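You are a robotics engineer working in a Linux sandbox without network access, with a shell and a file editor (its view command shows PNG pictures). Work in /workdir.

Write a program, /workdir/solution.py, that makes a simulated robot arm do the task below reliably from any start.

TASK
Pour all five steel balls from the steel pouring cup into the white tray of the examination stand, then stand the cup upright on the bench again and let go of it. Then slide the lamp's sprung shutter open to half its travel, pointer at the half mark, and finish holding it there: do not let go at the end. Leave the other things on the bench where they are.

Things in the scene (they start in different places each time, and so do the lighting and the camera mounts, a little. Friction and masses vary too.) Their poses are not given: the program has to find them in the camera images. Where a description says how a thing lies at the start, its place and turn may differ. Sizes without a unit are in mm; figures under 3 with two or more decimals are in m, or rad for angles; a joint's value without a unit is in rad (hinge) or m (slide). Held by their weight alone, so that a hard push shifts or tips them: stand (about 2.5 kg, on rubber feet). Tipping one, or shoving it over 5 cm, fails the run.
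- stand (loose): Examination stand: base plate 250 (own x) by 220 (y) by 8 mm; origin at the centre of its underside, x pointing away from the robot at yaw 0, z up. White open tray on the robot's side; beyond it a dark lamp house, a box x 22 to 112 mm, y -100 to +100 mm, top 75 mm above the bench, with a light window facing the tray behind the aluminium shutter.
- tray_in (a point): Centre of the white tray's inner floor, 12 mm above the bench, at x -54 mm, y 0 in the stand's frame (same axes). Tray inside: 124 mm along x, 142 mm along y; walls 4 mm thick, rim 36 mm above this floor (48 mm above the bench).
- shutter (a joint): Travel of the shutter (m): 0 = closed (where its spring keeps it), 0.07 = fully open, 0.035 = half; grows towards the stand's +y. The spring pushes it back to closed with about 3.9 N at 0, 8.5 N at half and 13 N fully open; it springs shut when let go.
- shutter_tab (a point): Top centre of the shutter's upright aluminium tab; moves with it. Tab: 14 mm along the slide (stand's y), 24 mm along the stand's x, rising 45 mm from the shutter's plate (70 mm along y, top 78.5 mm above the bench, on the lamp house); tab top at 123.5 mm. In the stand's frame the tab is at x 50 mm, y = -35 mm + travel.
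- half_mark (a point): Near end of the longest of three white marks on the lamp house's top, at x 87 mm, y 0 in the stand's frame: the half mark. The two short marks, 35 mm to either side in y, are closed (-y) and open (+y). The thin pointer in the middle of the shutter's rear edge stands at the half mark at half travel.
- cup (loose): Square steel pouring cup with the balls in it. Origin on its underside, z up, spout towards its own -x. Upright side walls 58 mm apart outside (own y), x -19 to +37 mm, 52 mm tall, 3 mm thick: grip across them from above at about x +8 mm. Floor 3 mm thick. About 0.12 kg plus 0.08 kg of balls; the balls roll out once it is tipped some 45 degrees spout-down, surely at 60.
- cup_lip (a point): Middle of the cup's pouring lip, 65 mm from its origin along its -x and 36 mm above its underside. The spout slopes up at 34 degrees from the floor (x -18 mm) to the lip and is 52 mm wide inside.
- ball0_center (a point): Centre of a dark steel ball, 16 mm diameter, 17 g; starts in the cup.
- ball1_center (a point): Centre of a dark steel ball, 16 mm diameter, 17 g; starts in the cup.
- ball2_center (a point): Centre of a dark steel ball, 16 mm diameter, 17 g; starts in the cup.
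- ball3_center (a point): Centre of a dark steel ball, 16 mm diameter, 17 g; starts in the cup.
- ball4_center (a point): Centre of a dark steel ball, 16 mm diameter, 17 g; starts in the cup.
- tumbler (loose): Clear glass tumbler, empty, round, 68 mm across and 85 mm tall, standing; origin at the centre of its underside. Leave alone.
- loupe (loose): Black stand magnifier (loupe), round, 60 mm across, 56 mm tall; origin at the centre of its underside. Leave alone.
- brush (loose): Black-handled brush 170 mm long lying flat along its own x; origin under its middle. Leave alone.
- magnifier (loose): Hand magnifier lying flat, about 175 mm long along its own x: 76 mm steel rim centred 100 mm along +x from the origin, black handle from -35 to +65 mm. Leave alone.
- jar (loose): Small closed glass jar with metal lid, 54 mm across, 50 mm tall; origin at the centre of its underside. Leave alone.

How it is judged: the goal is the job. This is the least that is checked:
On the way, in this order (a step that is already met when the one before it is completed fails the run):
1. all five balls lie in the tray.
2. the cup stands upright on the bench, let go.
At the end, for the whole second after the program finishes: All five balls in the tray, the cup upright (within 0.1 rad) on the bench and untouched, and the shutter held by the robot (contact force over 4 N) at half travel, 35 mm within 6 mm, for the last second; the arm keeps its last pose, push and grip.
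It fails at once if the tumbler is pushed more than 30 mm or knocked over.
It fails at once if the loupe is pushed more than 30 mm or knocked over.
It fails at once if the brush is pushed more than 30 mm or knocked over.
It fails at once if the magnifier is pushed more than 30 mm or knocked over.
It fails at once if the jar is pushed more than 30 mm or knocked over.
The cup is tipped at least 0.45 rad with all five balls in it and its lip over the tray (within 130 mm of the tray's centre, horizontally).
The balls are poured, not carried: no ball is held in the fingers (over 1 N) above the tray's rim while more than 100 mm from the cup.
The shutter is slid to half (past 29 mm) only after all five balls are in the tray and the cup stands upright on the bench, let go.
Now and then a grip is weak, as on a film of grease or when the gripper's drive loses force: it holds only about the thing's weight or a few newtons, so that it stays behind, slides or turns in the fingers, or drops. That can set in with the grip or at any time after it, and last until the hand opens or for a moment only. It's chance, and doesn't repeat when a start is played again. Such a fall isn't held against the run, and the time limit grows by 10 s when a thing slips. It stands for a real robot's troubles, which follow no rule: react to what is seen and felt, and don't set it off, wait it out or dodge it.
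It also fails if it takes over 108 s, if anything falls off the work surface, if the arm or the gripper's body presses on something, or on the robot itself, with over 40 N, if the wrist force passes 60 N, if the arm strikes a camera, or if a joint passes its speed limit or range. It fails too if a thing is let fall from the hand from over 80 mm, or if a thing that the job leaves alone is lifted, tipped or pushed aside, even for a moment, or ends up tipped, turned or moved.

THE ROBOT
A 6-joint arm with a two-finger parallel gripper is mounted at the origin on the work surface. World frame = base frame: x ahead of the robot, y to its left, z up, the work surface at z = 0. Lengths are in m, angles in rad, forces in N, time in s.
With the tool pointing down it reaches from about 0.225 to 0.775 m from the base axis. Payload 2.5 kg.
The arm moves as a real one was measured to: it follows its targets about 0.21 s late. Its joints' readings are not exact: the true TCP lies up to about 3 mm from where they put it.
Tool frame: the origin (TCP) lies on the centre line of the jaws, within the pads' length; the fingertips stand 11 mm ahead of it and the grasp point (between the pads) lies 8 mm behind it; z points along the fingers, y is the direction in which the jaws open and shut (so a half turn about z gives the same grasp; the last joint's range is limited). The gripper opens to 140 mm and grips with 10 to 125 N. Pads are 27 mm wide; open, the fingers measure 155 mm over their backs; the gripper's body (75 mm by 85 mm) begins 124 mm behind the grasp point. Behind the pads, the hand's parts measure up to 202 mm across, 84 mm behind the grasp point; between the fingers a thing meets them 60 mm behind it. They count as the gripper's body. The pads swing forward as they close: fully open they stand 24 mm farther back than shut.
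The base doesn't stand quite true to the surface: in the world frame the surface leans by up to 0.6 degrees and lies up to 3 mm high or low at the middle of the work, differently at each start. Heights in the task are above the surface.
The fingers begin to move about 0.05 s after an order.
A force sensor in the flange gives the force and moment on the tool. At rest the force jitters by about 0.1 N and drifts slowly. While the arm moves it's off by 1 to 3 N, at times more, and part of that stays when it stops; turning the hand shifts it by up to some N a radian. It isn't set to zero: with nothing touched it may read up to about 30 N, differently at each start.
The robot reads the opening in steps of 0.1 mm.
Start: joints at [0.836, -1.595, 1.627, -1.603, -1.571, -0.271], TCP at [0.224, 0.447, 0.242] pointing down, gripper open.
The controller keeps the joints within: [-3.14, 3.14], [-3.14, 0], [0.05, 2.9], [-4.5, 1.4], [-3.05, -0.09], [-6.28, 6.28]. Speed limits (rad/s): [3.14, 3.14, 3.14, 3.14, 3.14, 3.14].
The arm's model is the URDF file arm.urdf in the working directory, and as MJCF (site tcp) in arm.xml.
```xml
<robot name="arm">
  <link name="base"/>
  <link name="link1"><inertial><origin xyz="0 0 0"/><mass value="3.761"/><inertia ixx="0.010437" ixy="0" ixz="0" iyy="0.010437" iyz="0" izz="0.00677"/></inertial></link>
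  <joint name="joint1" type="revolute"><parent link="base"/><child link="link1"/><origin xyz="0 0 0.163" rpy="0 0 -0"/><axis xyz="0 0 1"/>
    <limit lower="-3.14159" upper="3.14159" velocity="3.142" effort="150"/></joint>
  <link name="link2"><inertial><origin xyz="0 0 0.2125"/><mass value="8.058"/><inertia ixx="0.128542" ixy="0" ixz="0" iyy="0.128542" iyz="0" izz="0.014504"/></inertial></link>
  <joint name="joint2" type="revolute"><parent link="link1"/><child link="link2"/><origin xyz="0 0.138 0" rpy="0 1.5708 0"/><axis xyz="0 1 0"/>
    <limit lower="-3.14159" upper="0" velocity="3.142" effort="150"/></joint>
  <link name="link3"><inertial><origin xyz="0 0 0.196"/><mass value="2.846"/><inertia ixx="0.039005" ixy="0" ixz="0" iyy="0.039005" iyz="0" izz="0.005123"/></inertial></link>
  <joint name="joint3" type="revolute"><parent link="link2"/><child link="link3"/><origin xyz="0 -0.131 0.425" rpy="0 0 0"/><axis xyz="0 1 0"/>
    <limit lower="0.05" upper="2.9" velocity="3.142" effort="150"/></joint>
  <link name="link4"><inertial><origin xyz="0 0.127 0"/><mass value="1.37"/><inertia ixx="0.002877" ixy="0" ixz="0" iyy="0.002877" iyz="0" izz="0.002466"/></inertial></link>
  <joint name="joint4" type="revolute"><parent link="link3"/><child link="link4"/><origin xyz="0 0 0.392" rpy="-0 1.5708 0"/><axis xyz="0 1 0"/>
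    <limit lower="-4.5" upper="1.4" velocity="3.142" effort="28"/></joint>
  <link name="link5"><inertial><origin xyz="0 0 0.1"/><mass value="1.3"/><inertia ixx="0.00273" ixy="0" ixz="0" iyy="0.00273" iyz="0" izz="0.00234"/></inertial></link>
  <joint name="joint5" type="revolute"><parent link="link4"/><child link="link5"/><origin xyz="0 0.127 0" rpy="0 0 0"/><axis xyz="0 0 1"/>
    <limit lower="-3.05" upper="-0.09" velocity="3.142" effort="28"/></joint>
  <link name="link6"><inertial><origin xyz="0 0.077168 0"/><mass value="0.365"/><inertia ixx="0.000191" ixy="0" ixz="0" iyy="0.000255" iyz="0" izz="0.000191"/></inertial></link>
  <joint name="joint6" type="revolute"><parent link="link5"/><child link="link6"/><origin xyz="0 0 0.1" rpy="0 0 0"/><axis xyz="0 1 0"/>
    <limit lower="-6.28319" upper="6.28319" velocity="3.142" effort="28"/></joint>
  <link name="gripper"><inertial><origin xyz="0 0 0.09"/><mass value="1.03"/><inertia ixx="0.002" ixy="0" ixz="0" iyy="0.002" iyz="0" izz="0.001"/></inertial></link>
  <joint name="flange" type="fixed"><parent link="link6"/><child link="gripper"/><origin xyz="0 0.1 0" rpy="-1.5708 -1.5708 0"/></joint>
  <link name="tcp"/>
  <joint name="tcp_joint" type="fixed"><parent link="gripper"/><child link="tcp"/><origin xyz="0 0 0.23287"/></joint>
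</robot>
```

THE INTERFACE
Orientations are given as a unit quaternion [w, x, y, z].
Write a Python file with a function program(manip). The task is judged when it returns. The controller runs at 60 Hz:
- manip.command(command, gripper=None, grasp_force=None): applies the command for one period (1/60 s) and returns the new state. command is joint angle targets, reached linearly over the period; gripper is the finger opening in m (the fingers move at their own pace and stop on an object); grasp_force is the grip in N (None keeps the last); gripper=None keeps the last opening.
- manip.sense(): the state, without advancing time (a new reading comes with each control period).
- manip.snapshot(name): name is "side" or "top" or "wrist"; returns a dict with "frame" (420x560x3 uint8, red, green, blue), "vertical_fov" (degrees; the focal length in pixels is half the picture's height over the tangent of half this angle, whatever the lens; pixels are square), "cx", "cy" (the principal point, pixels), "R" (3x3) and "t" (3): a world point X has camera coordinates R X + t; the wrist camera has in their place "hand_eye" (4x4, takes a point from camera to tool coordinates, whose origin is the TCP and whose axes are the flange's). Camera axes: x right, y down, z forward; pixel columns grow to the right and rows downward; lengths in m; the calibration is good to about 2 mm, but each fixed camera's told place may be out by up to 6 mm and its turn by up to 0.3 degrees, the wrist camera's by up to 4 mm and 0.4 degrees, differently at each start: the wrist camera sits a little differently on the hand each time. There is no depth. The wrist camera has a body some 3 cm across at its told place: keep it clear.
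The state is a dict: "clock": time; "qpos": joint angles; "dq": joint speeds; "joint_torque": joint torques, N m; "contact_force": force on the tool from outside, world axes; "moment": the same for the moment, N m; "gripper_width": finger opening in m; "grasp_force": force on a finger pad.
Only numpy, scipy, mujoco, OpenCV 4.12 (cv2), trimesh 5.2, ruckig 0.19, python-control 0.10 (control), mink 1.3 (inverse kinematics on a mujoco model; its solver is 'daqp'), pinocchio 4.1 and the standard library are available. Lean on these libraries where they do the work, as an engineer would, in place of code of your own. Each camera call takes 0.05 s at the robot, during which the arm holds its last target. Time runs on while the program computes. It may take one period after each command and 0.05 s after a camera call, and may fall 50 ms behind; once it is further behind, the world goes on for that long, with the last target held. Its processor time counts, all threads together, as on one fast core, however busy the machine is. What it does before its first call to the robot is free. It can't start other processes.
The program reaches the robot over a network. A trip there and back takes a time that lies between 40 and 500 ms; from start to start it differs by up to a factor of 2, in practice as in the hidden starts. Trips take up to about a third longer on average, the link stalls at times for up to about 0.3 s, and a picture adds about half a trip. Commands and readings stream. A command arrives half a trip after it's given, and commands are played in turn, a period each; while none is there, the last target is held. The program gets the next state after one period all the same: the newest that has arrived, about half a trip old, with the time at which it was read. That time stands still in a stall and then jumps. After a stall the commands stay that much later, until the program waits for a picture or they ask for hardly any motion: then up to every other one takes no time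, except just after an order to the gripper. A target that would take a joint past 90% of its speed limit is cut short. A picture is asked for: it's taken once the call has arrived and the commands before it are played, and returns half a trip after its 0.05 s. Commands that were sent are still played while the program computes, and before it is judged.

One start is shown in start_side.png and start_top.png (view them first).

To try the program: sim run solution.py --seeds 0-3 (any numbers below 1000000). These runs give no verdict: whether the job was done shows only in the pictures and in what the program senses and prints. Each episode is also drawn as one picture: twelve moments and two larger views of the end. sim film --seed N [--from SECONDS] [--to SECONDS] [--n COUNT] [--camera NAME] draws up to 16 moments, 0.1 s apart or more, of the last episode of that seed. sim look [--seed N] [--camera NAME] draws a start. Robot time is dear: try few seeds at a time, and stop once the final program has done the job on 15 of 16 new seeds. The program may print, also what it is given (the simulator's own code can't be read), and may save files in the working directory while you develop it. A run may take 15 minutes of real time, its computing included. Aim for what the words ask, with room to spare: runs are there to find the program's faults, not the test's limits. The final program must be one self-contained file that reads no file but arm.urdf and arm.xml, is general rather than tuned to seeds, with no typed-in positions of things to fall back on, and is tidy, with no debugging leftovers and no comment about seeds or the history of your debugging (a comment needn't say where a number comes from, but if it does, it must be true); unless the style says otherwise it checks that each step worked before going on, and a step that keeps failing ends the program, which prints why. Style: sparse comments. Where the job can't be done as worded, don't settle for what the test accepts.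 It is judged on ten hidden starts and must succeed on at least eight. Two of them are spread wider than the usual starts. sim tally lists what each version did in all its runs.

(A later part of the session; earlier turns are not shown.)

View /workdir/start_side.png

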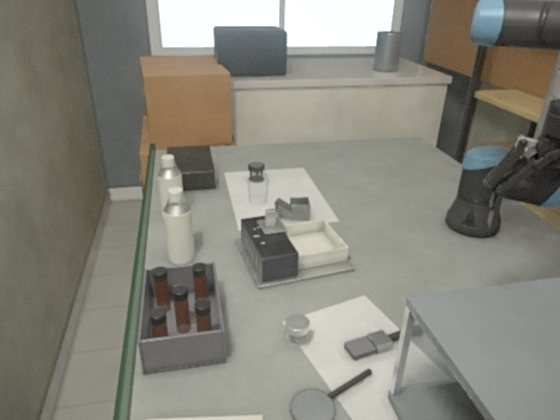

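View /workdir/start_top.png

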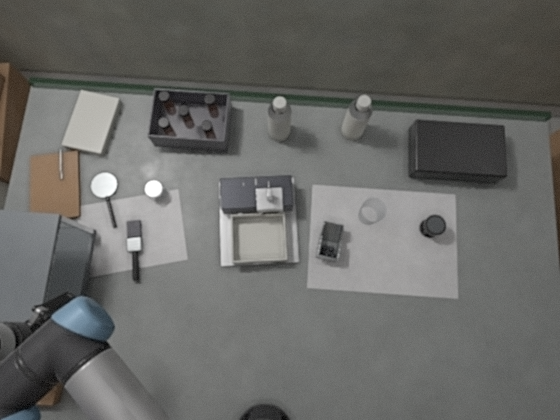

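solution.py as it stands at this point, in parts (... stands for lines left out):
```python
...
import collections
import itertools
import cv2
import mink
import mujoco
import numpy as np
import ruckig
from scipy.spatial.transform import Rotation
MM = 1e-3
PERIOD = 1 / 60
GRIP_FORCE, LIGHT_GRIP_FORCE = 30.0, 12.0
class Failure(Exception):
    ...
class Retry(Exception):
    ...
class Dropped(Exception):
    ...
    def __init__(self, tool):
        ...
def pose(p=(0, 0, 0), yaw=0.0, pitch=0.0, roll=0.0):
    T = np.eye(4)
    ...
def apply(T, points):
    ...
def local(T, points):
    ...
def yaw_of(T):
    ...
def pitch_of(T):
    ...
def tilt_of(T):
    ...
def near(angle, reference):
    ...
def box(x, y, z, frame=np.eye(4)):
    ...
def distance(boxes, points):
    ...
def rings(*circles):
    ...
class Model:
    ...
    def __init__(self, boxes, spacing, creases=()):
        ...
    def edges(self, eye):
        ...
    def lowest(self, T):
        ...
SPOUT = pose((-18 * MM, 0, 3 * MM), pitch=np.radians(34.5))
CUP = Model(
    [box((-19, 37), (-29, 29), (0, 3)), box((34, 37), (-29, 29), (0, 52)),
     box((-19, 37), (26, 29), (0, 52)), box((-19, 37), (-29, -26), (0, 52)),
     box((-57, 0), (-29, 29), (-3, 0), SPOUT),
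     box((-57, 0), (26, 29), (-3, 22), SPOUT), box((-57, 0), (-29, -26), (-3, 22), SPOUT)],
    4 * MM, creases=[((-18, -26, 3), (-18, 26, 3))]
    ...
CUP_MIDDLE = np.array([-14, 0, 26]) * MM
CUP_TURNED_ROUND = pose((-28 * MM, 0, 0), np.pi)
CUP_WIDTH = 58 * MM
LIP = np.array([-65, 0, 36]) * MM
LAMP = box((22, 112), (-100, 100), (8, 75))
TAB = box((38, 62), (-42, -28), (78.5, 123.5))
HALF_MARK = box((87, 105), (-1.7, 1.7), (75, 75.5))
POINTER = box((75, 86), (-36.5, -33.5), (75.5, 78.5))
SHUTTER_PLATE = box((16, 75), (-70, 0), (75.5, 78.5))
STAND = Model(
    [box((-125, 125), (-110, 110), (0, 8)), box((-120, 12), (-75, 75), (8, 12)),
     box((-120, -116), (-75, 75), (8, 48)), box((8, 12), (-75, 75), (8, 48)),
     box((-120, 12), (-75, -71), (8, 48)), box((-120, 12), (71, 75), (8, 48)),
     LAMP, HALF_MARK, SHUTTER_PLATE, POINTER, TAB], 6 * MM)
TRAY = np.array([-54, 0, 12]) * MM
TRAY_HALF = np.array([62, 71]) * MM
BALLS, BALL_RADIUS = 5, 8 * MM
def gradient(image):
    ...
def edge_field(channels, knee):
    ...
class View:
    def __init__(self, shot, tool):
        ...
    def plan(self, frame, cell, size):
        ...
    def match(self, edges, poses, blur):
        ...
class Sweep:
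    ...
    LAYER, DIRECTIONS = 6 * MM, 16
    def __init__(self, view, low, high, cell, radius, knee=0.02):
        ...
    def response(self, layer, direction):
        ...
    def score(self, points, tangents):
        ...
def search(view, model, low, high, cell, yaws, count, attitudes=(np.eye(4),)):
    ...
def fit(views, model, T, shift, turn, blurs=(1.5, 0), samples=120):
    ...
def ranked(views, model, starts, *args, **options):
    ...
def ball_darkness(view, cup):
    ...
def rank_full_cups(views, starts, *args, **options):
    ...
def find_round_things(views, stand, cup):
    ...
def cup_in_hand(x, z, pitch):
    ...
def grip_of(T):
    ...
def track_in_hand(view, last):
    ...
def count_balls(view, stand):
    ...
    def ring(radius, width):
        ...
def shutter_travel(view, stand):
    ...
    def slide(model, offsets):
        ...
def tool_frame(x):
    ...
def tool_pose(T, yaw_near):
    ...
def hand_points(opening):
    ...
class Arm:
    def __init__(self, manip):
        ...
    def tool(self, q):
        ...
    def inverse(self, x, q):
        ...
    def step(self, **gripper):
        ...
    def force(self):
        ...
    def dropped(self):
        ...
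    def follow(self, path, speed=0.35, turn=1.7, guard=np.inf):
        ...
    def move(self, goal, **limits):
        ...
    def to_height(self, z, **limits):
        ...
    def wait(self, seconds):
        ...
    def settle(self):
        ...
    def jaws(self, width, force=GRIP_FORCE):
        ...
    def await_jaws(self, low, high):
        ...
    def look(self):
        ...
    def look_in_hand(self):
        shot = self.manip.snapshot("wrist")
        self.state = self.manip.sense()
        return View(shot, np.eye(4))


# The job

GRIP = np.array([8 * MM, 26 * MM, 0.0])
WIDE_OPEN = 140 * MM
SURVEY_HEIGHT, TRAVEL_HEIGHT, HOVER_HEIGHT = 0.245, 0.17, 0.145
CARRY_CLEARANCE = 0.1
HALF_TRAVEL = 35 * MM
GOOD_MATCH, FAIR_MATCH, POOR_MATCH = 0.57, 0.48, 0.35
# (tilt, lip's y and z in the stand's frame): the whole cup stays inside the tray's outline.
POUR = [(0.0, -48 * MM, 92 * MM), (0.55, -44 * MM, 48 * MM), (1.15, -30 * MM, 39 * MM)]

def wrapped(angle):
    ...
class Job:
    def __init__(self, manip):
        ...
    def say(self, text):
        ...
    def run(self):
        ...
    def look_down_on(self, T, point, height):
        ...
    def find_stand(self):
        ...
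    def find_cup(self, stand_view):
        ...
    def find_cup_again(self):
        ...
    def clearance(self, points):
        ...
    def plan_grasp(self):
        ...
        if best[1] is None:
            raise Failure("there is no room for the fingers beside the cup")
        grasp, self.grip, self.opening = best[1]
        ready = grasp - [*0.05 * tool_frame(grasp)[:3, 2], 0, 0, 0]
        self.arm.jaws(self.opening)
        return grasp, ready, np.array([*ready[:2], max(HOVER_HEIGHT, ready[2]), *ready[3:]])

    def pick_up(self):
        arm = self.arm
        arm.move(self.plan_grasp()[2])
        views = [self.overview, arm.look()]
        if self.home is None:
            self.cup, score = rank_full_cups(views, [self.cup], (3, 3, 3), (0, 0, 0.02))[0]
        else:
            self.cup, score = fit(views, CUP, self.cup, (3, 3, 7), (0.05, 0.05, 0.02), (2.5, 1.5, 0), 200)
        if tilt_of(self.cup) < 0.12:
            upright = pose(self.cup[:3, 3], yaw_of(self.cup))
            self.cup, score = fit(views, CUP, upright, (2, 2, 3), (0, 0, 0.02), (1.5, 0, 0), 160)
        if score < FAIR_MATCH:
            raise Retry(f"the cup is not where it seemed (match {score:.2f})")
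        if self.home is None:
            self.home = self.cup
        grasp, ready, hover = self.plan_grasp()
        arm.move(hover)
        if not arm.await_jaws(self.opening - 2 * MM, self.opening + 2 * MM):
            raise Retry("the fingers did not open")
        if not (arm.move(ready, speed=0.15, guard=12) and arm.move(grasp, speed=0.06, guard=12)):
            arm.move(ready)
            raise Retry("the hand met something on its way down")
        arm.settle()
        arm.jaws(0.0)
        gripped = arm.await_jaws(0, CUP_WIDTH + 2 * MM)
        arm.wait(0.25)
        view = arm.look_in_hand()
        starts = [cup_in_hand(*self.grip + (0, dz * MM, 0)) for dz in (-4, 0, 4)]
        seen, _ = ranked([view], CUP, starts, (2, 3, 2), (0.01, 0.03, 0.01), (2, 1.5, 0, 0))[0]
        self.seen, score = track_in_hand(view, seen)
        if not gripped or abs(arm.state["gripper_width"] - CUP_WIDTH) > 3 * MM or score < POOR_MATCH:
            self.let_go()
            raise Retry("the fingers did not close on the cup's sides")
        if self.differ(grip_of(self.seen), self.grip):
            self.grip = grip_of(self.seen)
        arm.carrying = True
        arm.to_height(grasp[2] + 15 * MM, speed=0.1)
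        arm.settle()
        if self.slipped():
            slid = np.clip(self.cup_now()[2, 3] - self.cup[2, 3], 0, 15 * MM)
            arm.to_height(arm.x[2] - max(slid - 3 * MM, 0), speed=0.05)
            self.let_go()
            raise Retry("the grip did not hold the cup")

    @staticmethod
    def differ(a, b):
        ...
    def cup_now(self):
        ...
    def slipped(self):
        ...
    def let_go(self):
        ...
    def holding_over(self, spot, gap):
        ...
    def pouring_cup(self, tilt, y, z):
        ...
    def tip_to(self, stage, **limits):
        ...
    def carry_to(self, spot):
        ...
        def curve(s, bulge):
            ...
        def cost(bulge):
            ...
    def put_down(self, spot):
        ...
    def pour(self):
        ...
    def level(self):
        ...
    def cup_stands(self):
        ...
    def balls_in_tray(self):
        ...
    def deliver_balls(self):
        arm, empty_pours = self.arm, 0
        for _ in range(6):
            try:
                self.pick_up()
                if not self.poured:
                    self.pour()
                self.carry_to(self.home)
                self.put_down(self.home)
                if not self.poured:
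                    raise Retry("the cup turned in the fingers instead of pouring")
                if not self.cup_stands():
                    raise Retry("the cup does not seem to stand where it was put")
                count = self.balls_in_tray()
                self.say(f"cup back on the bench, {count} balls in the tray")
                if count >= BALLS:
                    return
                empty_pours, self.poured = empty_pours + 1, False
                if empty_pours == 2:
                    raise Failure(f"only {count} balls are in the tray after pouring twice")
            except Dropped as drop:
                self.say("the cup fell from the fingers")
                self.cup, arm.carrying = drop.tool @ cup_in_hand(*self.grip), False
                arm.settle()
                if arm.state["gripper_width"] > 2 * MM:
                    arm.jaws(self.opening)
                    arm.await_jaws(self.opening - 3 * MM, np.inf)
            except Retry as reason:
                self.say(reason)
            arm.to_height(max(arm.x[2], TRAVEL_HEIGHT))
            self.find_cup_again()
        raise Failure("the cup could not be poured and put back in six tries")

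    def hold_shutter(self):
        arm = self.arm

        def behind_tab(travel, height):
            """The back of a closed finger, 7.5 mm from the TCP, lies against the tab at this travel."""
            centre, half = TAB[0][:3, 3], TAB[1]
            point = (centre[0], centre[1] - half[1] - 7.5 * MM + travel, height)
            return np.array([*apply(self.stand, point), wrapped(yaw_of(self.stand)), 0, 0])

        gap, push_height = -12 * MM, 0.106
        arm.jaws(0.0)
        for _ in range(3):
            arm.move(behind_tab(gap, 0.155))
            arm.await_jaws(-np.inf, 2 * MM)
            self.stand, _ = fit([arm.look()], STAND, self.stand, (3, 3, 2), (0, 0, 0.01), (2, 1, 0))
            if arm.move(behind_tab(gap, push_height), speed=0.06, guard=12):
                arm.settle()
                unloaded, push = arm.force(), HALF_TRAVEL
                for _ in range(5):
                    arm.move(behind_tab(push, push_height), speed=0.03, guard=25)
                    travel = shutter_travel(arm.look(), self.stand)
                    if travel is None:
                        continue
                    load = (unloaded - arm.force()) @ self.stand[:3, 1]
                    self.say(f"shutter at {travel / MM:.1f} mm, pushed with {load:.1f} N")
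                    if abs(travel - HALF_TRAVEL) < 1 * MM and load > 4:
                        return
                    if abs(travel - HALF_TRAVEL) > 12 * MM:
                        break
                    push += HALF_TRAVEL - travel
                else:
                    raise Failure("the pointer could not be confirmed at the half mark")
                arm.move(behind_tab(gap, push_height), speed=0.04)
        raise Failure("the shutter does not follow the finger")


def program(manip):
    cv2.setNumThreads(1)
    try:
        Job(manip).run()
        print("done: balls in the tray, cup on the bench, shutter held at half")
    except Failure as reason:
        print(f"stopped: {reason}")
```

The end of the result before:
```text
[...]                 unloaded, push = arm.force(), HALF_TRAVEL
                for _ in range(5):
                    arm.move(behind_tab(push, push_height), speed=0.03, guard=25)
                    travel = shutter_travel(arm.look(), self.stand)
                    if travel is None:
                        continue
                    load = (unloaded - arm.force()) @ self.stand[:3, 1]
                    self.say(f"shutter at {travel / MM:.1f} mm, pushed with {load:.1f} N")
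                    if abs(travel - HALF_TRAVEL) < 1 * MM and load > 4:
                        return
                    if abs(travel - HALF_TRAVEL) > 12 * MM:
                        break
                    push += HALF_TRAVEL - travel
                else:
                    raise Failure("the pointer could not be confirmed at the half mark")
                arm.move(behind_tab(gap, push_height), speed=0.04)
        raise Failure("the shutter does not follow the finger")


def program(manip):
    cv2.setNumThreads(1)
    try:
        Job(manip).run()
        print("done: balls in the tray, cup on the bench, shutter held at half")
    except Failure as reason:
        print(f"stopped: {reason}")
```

```bash
cd /workdir; python - <<'E'
s=open('solution.py').read()
def rep(a,b):
    global s
    assert s.count(a)==1,(s.count(a),a); s=s.replace(a,b)
rep('''    def pick_up(self):
        arm = self.arm
        arm.move(self.plan_grasp()[2])
        views = [self.overview, arm.look()]
''','''    def measure_cup(self):
        """Refines the cup's pose with a second view, from where the hand will start down."""
        *_, hover = self.plan_grasp()
        self.arm.move(hover)
        views = [self.overview, self.arm.look()]
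''')
rep('''            self.home = self.cup
        grasp, ready, hover''','''            self.home = self.cup

    def grip_cup(self):
        arm = self.arm
        grasp, ready, hover''')
rep('''        arm.carrying = True
        arm.to_height(grasp[2] + 15 * MM, speed=0.1)
        arm.settle()
        if self.slipped():
            slid = np.clip(self.cup_now()[2, 3] - self.cup[2, 3], 0, 15 * MM)
            arm.to_height(arm.x[2] - max(slid - 3 * MM, 0), speed=0.05)
''','''        arm.carrying = True

    def try_lifting(self):
        arm, lift = self.arm, 15 * MM
        arm.to_height(arm.x[2] + lift, speed=0.1)
        arm.settle()
        if self.slipped():
            risen = min(self.cup_now()[2, 3] - self.cup[2, 3], lift)
            arm.to_height(arm.x[2] - max(risen - 3 * MM, 0), speed=0.05)
''')
rep("                self.pick_up()\n","                self.measure_cup()\n                self.grip_cup()\n                self.try_lifting()\n")
rep("cup_in_hand(*self.grip + (0, dz * MM, 0))","cup_in_hand(*(self.grip + (0, dz * MM, 0)))")
s=s.replace("empty_pours","short_counts")
a=s.index("    def hold_shutter"); b=s.index("def program")
s=s[:a]+'''    def behind_tab(self, travel, height=0.106):
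        """Tool pose in which the back of a closed finger lies against the tab at this travel."""
        centre, half = TAB[0][:3, 3], TAB[1]
        point = (centre[0], centre[1] - half[1] - PAD_THICKNESS + travel, height)
        return np.array([*apply(self.stand, point), wrapped(yaw_of(self.stand)), 0, 0])

    def push_to_half(self):
        """Pushes until the pointer stands at the half mark; False if the shutter does not follow."""
        arm = self.arm
        arm.settle()
        unloaded, push = arm.force(), HALF_TRAVEL
        for _ in range(5):
            arm.move(self.behind_tab(push), speed=0.03, guard=25)
            travel = shutter_travel(arm.look(), self.stand)
            if travel is None:
                continue
            load = (unloaded - arm.force()) @ self.stand[:3, 1]
            self.say(f"shutter at {travel / MM:.1f} mm, pushed with {load:.1f} N")
            if abs(travel - HALF_TRAVEL) < 1 * MM and load > 4:
                return True
            if abs(travel - HALF_TRAVEL) > 12 * MM:
                return False
            push += HALF_TRAVEL - travel
        raise Failure("the pointer could not be confirmed at the half mark")

    def hold_shutter(self):
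        arm, stand_off = self.arm, -12 * MM
        arm.jaws(0.0)
        for _ in range(3):
            arm.move(self.behind_tab(stand_off, 0.155))
            arm.await_jaws(-np.inf, 2 * MM)
            self.stand, _ = fit([arm.look()], STAND, self.stand, (3, 3, 2), (0, 0, 0.01), (2, 1, 0))
            if arm.move(self.behind_tab(stand_off), speed=0.06, guard=12):
                if self.push_to_half():
                    return
                arm.move(self.behind_tab(stand_off), speed=0.04)
        raise Failure("the shutter does not follow the finger")


'''+s[b:]
rep("WIDE_OPEN = 140 * MM\n","WIDE_OPEN, PAD_THICKNESS = 140 * MM, 7.5 * MM\n")
rep("GRIP = np.array([8 * MM","# A grip is (x, z, pitch), as in cup_in_hand.\nGRIP = np.array([8 * MM")
open('solution.py','w').write(s)
E
sim run solution.py --seeds 100-107
```

```text
seed 100: ran (55.37 s, 1.47 s of it while the program computed)
  peaks (forces smoothed over 0.04 s; joint_speed as a share of its limit): {'wrist_N': 9.17, 'joint_speed': 0.66}
  printed:
      3.8 s  stand at [ 0.482  0.096 -0.003], yaw -0.26, match 0.79
      8.6 s  cup at [ 0.482 -0.33  -0.004], yaw -2.12, match 0.70
     44.2 s  cup back on the bench, 5 balls in the tray
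     51.9 s  shutter at 33.6 mm, pushed with 9.4 N
     54.0 s  shutter at 35.2 mm, pushed with 9.4 N
    done: balls in the tray, cup on the bench, shutter held at half
seed 101: ran (51.22 s, 1.47 s of it while the program computed)
  peaks (forces smoothed over 0.04 s; joint_speed as a share of its limit): {'wrist_N': 10.41, 'joint_speed': 0.6}
  printed:
      3.9 s  stand at [ 0.478 -0.028 -0.005], yaw 0.05, match 0.80
      8.0 s  cup at [ 0.528 -0.295 -0.004], yaw -2.82, match 0.66
     40.3 s  cup back on the bench, 5 balls in the tray
     47.8 s  shutter at 32.6 mm, pushed with 8.4 N
     49.8 s  shutter at 34.8 mm, pushed with 8.7 N
    done: balls in the tray, cup on the bench, shutter held at half
seed 102: ran (45.75 s, 1.47 s of it while the program computed)
  peaks (forces smoothed over 0.04 s; joint_speed as a share of its limit): {'wrist_N': 14.65, 'joint_speed': 0.45}
  printed:
      4.0 s  stand at [ 0.615  0.006 -0.008], yaw -0.11, match 0.80
      6.5 s  cup at [ 0.572 -0.209 -0.007], yaw -0.61, match 0.66
     35.0 s  cup back on the bench, 5 balls in the tray
     42.4 s  shutter at 36.6 mm, pushed with 9.2 N
     44.4 s  shutter at 35.2 mm, pushed with 7.8 N
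    done: balls in the tray, cup on the bench, shutter held at half
seed 103: ran (46.08 s, 1.5 s of it while the program computed)
  peaks (forces smoothed over 0.04 s; joint_speed as a share of its limit): {'wrist_N': 8.84, 'joint_speed': 0.31}
  printed:
      3.5 s  stand at [ 0.473  0.111 -0.006], yaw 0.20, match 0.79
      6.6 s  cup at [ 0.386 -0.265 -0.008], yaw 0.23, match 0.61
     35.2 s  cup back on the bench, 5 balls in the tray
     42.5 s  shutter at 31.2 mm, pushed with 9.1 N
     44.7 s  shutter at 35.2 mm, pushed with 9.1 N
    done: balls in the tray, cup on the bench, shutter held at half
seed 104: ran (45.93 s, 1.5 s of it while the program computed)
  peaks (forces smoothed over 0.04 s; joint_speed as a share of its limit): {'wrist_N': 9.79, 'joint_speed': 0.5}
  printed:
      3.7 s  stand at [ 0.562  0.072 -0.001], yaw -0.21, match 0.80
      6.2 s  cup at [ 0.637 -0.147 -0.002], yaw -1.30, match 0.69
     35.2 s  cup back on the bench, 5 balls in the tray
     42.6 s  shutter at 33.8 mm, pushed with 9.6 N
     44.5 s  shutter at 34.8 mm, pushed with 9.4 N
    done: balls in the tray, cup on the bench, shutter held at half
seed 105: ran (51.33 s, 1.43 s of it while the program computed)
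  peaks (forces smoothed over 0.04 s; joint_speed as a share of its limit): {'wrist_N': 8.8, 'joint_speed': 0.4}
  printed:
      3.8 s  stand at [0.478 0.071 0.   ], yaw 0.01, match 0.80
      7.1 s  cup at [ 0.477 -0.366 -0.   ], yaw -1.43, match 0.75
     39.9 s  cup back on the bench, 5 balls in the tray
     47.6 s  shutter at 29.8 mm, pushed with 8.7 N
     49.9 s  shutter at 34.8 mm, pushed with 9.5 N
    done: balls in the tray, cup on the bench, shutter held at half
seed 106: ran (47.18 s, 1.38 s of it while the program computed)
  peaks (forces smoothed over 0.04 s; joint_speed as a share of its limit): {'wrist_N': 9.51, 'joint_speed': 0.35}
  printed:
      3.9 s  stand at [ 0.567  0.047 -0.001], yaw -0.03, match 0.81
      6.6 s  cup at [ 0.558 -0.266 -0.004], yaw -0.99, match 0.70
     36.4 s  cup back on the bench, 5 balls in the tray
     43.8 s  shutter at 33.6 mm, pushed with 8.4 N
     45.8 s  shutter at 34.8 mm, pushed with 8.6 N
    done: balls in the tray, cup on the bench, shutter held at half
seed 107: ran (50.09 s, 1.47 s of it while the program computed)
  peaks (forces smoothed over 0.04 s; joint_speed as a share of its limit): {'wrist_N': 8.85, 'joint_speed': 0.48}
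  printed:
      4.0 s  stand at [ 0.506  0.07  -0.004], yaw 0.13, match 0.80
      7.3 s  cup at [ 0.525 -0.255 -0.007], yaw 0.97, match 0.69
     38.7 s  cup back on the bench, 5 balls in the tray
     46.5 s  shutter at 33.4 mm, pushed with 9.2 N
     48.7 s  shutter at 35.0 mm, pushed with 9.4 N
    done: balls in the tray, cup on the bench, shutter held at half
seed 100 drawn, picture: /workdir/pics/film_42_100.png
seed 101 drawn, picture: /workdir/pics/film_42_101.png
seed 102 drawn, picture: /workdir/pics/film_42_102.png
seed 103 drawn, picture: /workdir/pics/film_42_103.png
seed 104 drawn, picture: /workdir/pics/film_42_104.png
seed 105 drawn, picture: /workdir/pics/film_42_105.png
seed 106 drawn, picture: /workdir/pics/film_42_106.png
seed 107 drawn, picture: /workdir/pics/film_42_107.png
8 run
```

```bash
cd /workdir; sim run solution.py --seeds 108-115; sim tally | tail -4
```

```text
seed 108: ran (47.56 s, 1.51 s of it while the program computed)
  peaks (forces smoothed over 0.04 s; joint_speed as a share of its limit): {'wrist_N': 9.77, 'joint_speed': 0.38}
  printed:
      3.5 s  stand at [ 0.494  0.158 -0.003], yaw -0.09, match 0.79
      6.8 s  cup at [ 0.376 -0.368 -0.004], yaw -0.57, match 0.69
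     37.0 s  cup back on the bench, 5 balls in the tray
     44.2 s  shutter at 36.2 mm, pushed with 9.2 N
     46.2 s  shutter at 35.2 mm, pushed with 8.9 N
    done: balls in the tray, cup on the bench, shutter held at half
seed 109: ran (49.58 s, 1.45 s of it while the program computed)
  peaks (forces smoothed over 0.04 s; joint_speed as a share of its limit): {'wrist_N': 8.94, 'joint_speed': 0.58}
  printed:
      4.0 s  stand at [ 0.579  0.068 -0.   ], yaw -0.10, match 0.84
      7.5 s  cup at [ 0.508 -0.32   0.   ], yaw 1.22, match 0.75
     38.1 s  cup back on the bench, 5 balls in the tray
     45.8 s  shutter at 29.4 mm, pushed with 8.1 N
     48.2 s  shutter at 34.8 mm, pushed with 8.5 N
    done: balls in the tray, cup on the bench, shutter held at half
seed 110: ran (51.38 s, 1.52 s of it while the program computed)
  peaks (forces smoothed over 0.04 s; joint_speed as a share of its limit): {'wrist_N': 9.15, 'joint_speed': 0.66}
  printed:
      3.8 s  stand at [ 0.581  0.101 -0.001], yaw -0.00, match 0.82
      8.6 s  cup at [ 0.537 -0.226 -0.003], yaw -1.92, match 0.70
     40.3 s  cup back on the bench, 5 balls in the tray
     47.9 s  shutter at 32.8 mm, pushed with 9.4 N
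     50.0 s  shutter at 35.0 mm, pushed with 9.2 N
    done: balls in the tray, cup on the bench, shutter held at half
seed 111: ran (52.61 s, 1.41 s of it while the program computed)
  peaks (forces smoothed over 0.04 s; joint_speed as a share of its limit): {'wrist_N': 8.78, 'joint_speed': 0.66}
  printed:
      4.3 s  stand at [ 0.617 -0.011 -0.   ], yaw 0.09, match 0.79
      7.8 s  cup at [ 0.426 -0.351  0.003], yaw 2.35, match 0.70
     41.4 s  cup back on the bench, 5 balls in the tray
     49.0 s  shutter at 32.2 mm, pushed with 8.8 N
     51.2 s  shutter at 35.0 mm, pushed with 9.0 N
    done: balls in the tray, cup on the bench, shutter held at half
seed 112: ran (53.16 s, 1.63 s of it while the program computed)
  peaks (forces smoothed over 0.04 s; joint_speed as a share of its limit): {'wrist_N': 9.09, 'joint_speed': 0.43}
  printed:
      3.6 s  stand at [ 0.469  0.195 -0.008], yaw -0.27, match 0.78
      7.1 s  cup at [ 0.555 -0.26  -0.008], yaw -0.23, match 0.65
     41.8 s  cup back on the bench, 5 balls in the tray
     49.5 s  shutter at 30.8 mm, pushed with 8.9 N
     51.7 s  shutter at 34.8 mm, pushed with 9.3 N
    done: balls in the tray, cup on the bench, shutter held at half
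seed 113: ran (54.17 s, 1.28 s of it while the program computed)
  peaks (forces smoothed over 0.04 s; joint_speed as a share of its limit): {'wrist_N': 9.26, 'joint_speed': 0.3}
  printed:
      4.0 s  stand at [0.568 0.064 0.001], yaw 0.06, match 0.78
      7.2 s  cup at [ 0.481 -0.344 -0.002], yaw -0.80, match 0.72
     42.5 s  cup back on the bench, 5 balls in the tray
     50.5 s  shutter at 31.8 mm, pushed with 8.8 N
     52.7 s  shutter at 35.0 mm, pushed with 9.1 N
    done: balls in the tray, cup on the bench, shutter held at half
seed 114: ran (47.24 s, 1.5 s of it while the program computed)
  peaks (forces smoothed over 0.04 s; joint_speed as a share of its limit): {'wrist_N': 8.92, 'joint_speed': 0.31}
  printed:
      4.2 s  stand at [ 0.522  0.004 -0.008], yaw 0.11, match 0.81
      7.1 s  cup at [ 0.513 -0.252 -0.004], yaw -0.06, match 0.72
     38.0 s  cup back on the bench, 5 balls in the tray
     45.8 s  shutter at 35.8 mm, pushed with 9.0 N
    done: balls in the tray, cup on the bench, shutter held at half
seed 115: ran (49.75 s, 1.45 s of it while the program computed)
  peaks (forces smoothed over 0.04 s; joint_speed as a share of its limit): {'wrist_N': 9.3, 'joint_speed': 0.3}
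  printed:
      3.8 s  stand at [ 0.599  0.033 -0.008], yaw 0.18, match 0.80
      6.8 s  cup at [ 0.477 -0.378 -0.006], yaw -0.45, match 0.72
     39.1 s  cup back on the bench, 5 balls in the tray
     46.4 s  shutter at 37.2 mm, pushed with 9.6 N
     48.4 s  shutter at 35.4 mm, pushed with 8.3 N
    done: balls in the tray, cup on the bench, shutter held at half
seed 108 drawn, picture: /workdir/pics/film_50_108.png
seed 109 drawn, picture: /workdir/pics/film_50_109.png
seed 110 drawn, picture: /workdir/pics/film_50_110.png
seed 111 drawn, picture: /workdir/pics/film_50_111.png
seed 112 drawn, picture: /workdir/pics/film_50_112.png
seed 113 drawn, picture: /workdir/pics/film_50_113.png
seed 114 drawn, picture: /workdir/pics/film_50_114.png
seed 115 drawn, picture: /workdir/pics/film_50_115.png
8 run
version 12, dev/run_21.py: 1 runs, on seeds 21; peak wrist force 20 N, highest fall 29 mm, largest shift of a thing to be left alone 0 mm
version 13, dev/run_22.py: 1 runs, on seeds 22; peak wrist force 9 N, highest fall 48 mm, largest shift of a thing to be left alone 0 mm
version 14, dev/run_23.py: 1 runs, on seeds 23; peak wrist force 10 N, highest fall 21 mm, largest shift of a thing to be left alone 0 mm
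version 15, solution.py as it stands: 16 runs, on seeds 100-115; peak wrist force 15 N, highest fall 32 mm, largest shift of a thing to be left alone 0 mm
```

```bash
cd /workdir; sim tally; python - <<'E'
import cv2,glob,numpy as np
fs=sorted(glob.glob('pics/film_*_1[01][0-9].png'),key=lambda f:f[-7:])
T=[]
for f in fs:
    im=cv2.imread(f)
    a=im[770:1010,130:430]; b=cv2.resize(im[800:1040,800:1160],(360,240)); c=cv2.resize(im[450+40:675-45,90:260],(290,240))
    t=np.hstack([a,b,c]); cv2.putText(t,f[-7:-4],(4,18),0,.6,(0,255,255),2); T.append(t)
cv2.imwrite('m.png',np.vstack([np.hstack(T[i:i+2]) for i in range(0,16,2)]))
E
```

View /workdir/m.png

```text
versions 1-3: 13 runs
version 4, dev/run.py: 4 runs, on seeds 4-7; peak wrist force 27 N, highest fall 23 mm, largest shift of a thing to be left alone 0 mm
version 5, dev/run_8.py: 1 runs, on seeds 8; peak wrist force 9 N, highest fall 59 mm, largest shift of a thing to be left alone 0 mm
version 6, dev/run_9.py: 1 runs, on seeds 9; peak wrist force 9 N, highest fall 26 mm, largest shift of a thing to be left alone 0 mm
version 7, dev/run_10.py: 1 runs, on seeds 10; peak wrist force 10 N, highest fall 24 mm, largest shift of a thing to be left alone 0 mm
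version 8, dev/run.py: 8 runs, on seeds 11-18; peak wrist force 14 N, highest fall 24 mm, largest shift of a thing to be left alone 0 mm
version 9, dev/run_14.py: 1 runs, on seeds 14; peak wrist force 9 N, highest fall 11 mm, largest shift of a thing to be left alone 0 mm
version 10, dev/run_19.py: 1 runs, on seeds 19; peak wrist force 11 N, highest fall 25 mm, largest shift of a thing to be left alone 0 mm
version 11, dev/run_20.py: 1 runs, on seeds 20; peak wrist force 9 N, highest fall 28 mm, largest shift of a thing to be left alone 0 mm
version 12, dev/run_21.py: 1 runs, on seeds 21; peak wrist force 20 N, highest fall 29 mm, largest shift of a thing to be left alone 0 mm
version 13, dev/run_22.py: 1 runs, on seeds 22; peak wrist force 9 N, highest fall 48 mm, largest shift of a thing to be left alone 0 mm
version 14, dev/run_23.py: 1 runs, on seeds 23; peak wrist force 10 N, highest fall 21 mm, largest shift of a thing to be left alone 0 mm
version 15, solution.py as it stands: 16 runs, on seeds 100-115; peak wrist force 15 N, highest fall 32 mm, largest shift of a thing to be left alone 0 mm
```

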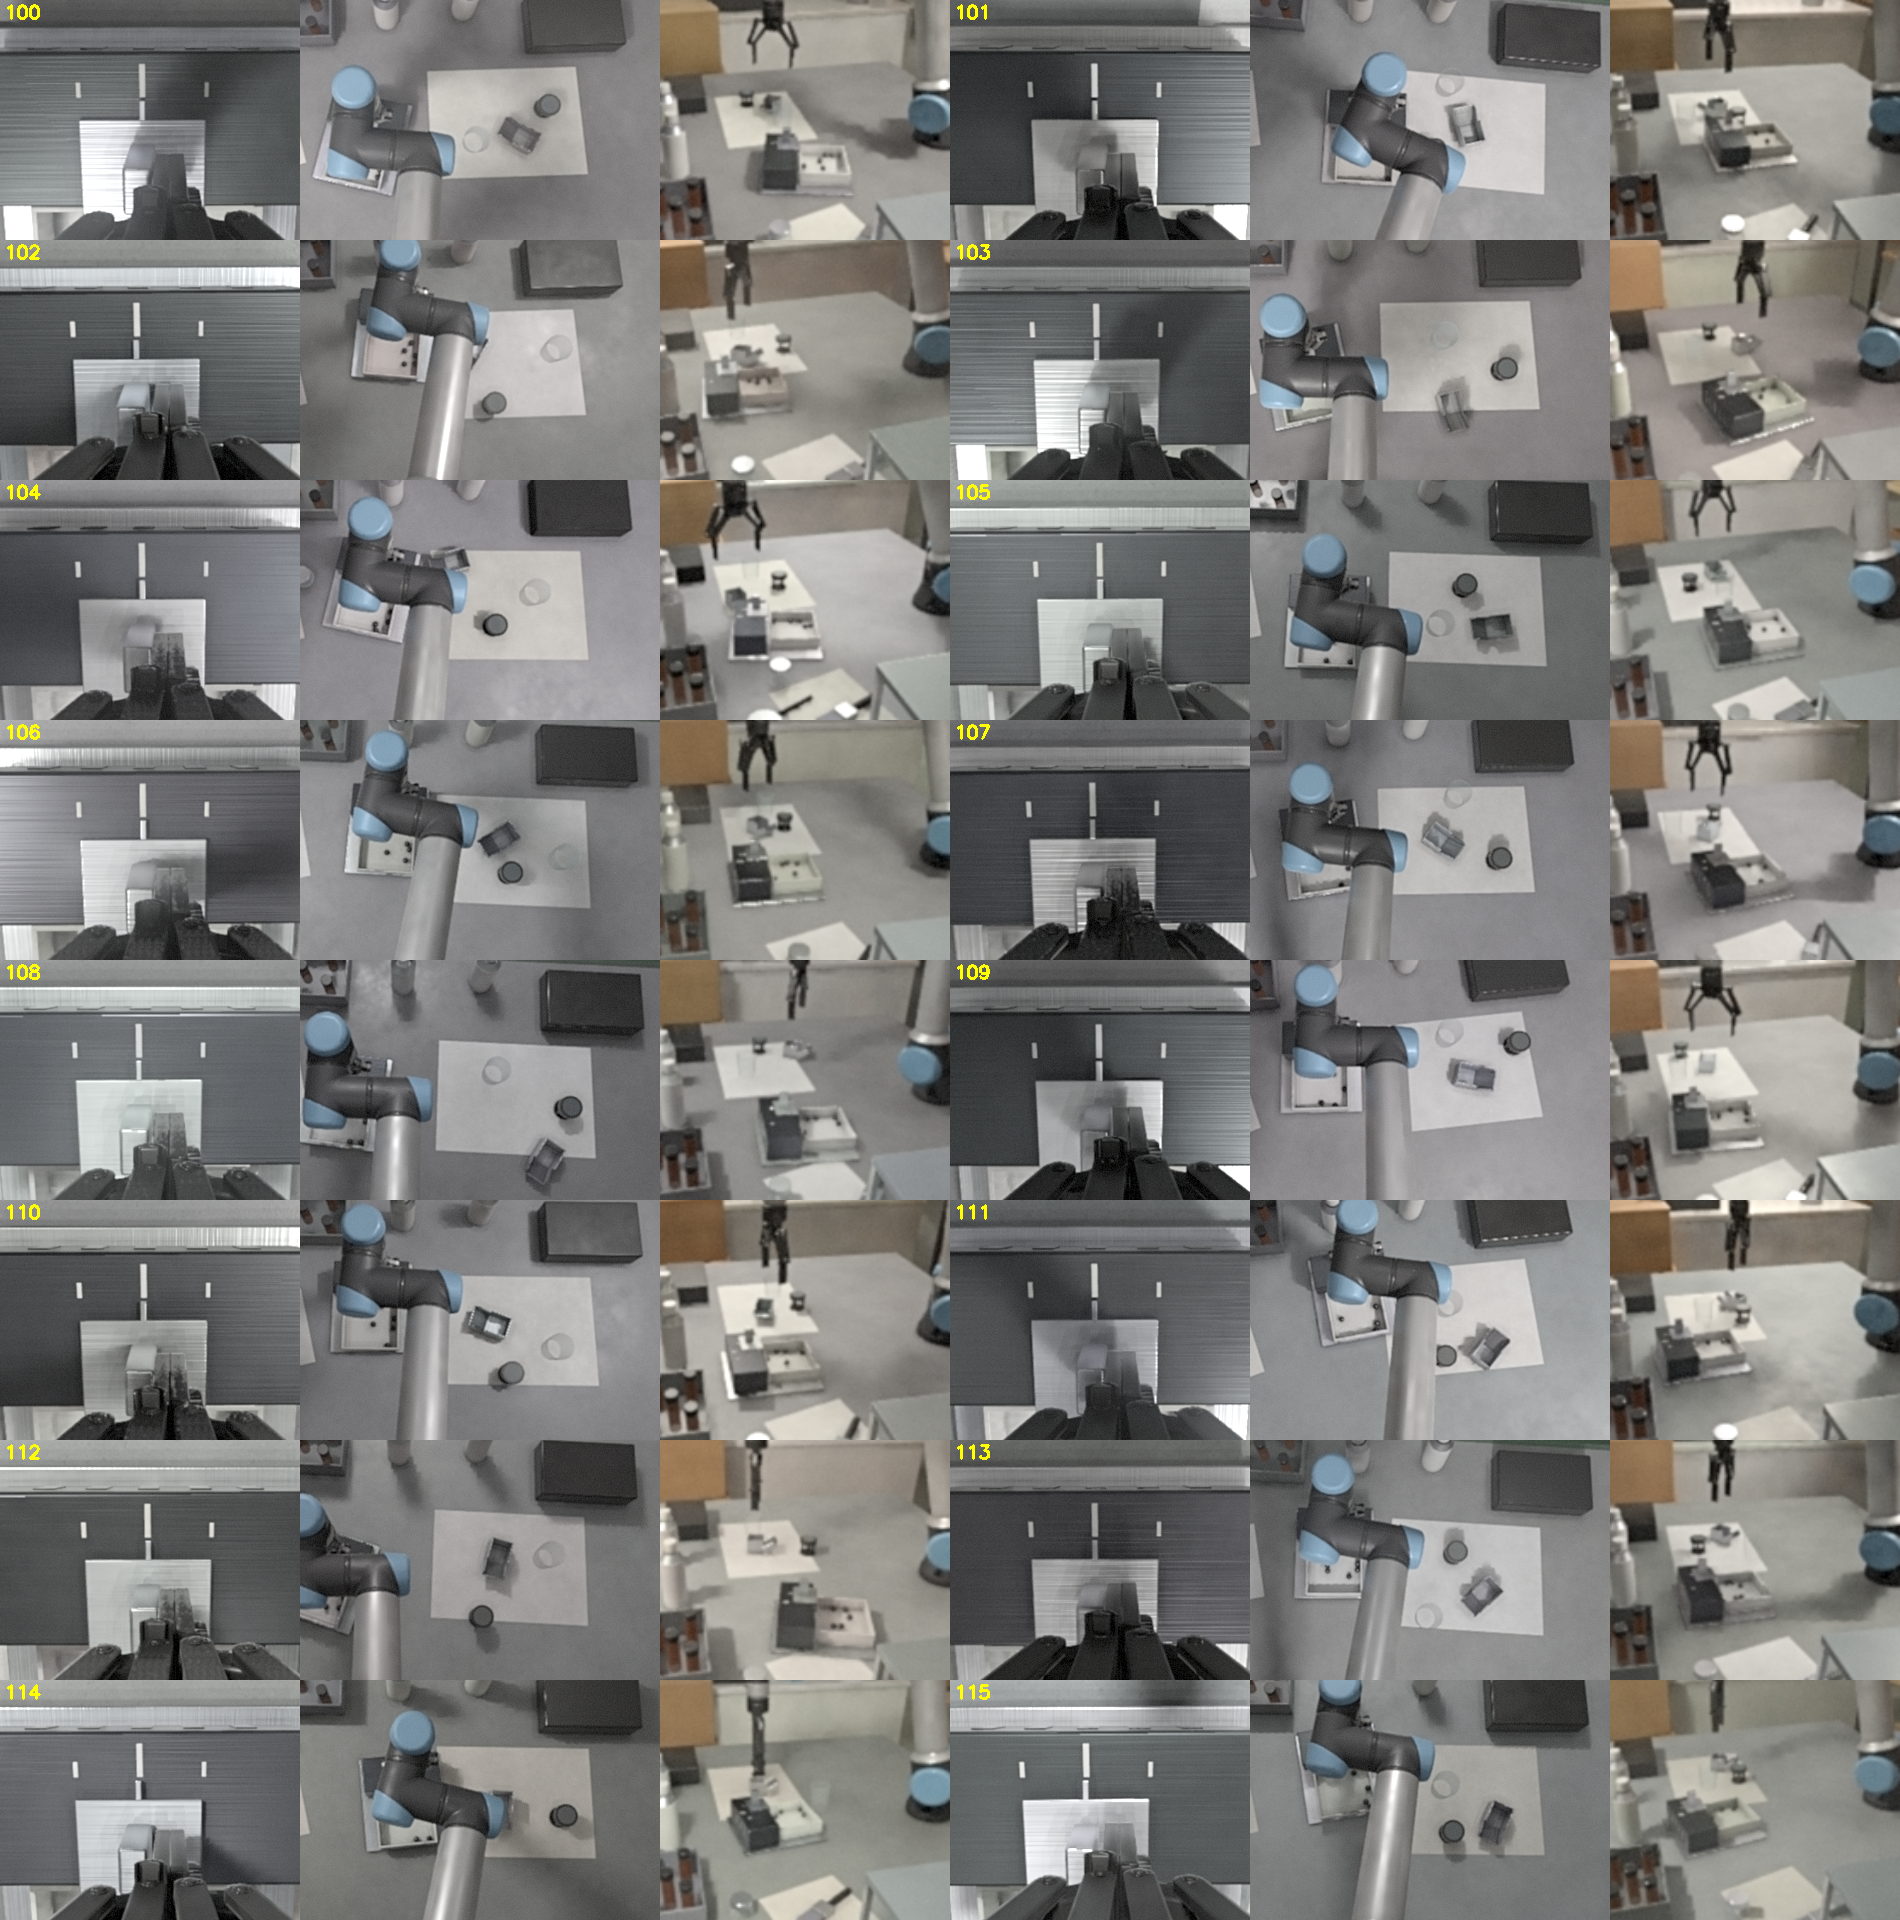

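```bash
cd /workdir; python - <<'E'
import re,collections
s=open('solution.py').read(); c=collections.Counter(re.findall(r'\w+',s))
print('unused:',[n for n in set(re.findall(r'def (\w+)',s)+re.findall(r'\b[A-Z_]{3,}\b',s)) if c[n]==1])
E
grep -nE '#|seed|open\(|pickle|DBG' solution.py; sim tally | tail -1
```

```text
unused: ['program', 'WARP_INVERSE_MAP', 'TCP', 'BORDER_REPLICATE']
33:# Geometry
150:# Vision
374:# Motion. A tool pose is (x, y, z, yaw, pitch, roll); with pitch and roll at 0 the fingers point down.
502:# The job
504:# A grip is (x, z, pitch), as in cup_in_hand.
511:# (tilt, lip's y and z in the stand's frame): the whole cup stays inside the tray's outline.
757:        # With a light grip, a cup that touches down early slides in the pads instead of being pressed.
version 15, solution.py as it stands: 16 runs, on seeds 100-115; peak wrist force 15 N, highest fall 32 mm, largest shift of a thing to be left alone 0 mm
```

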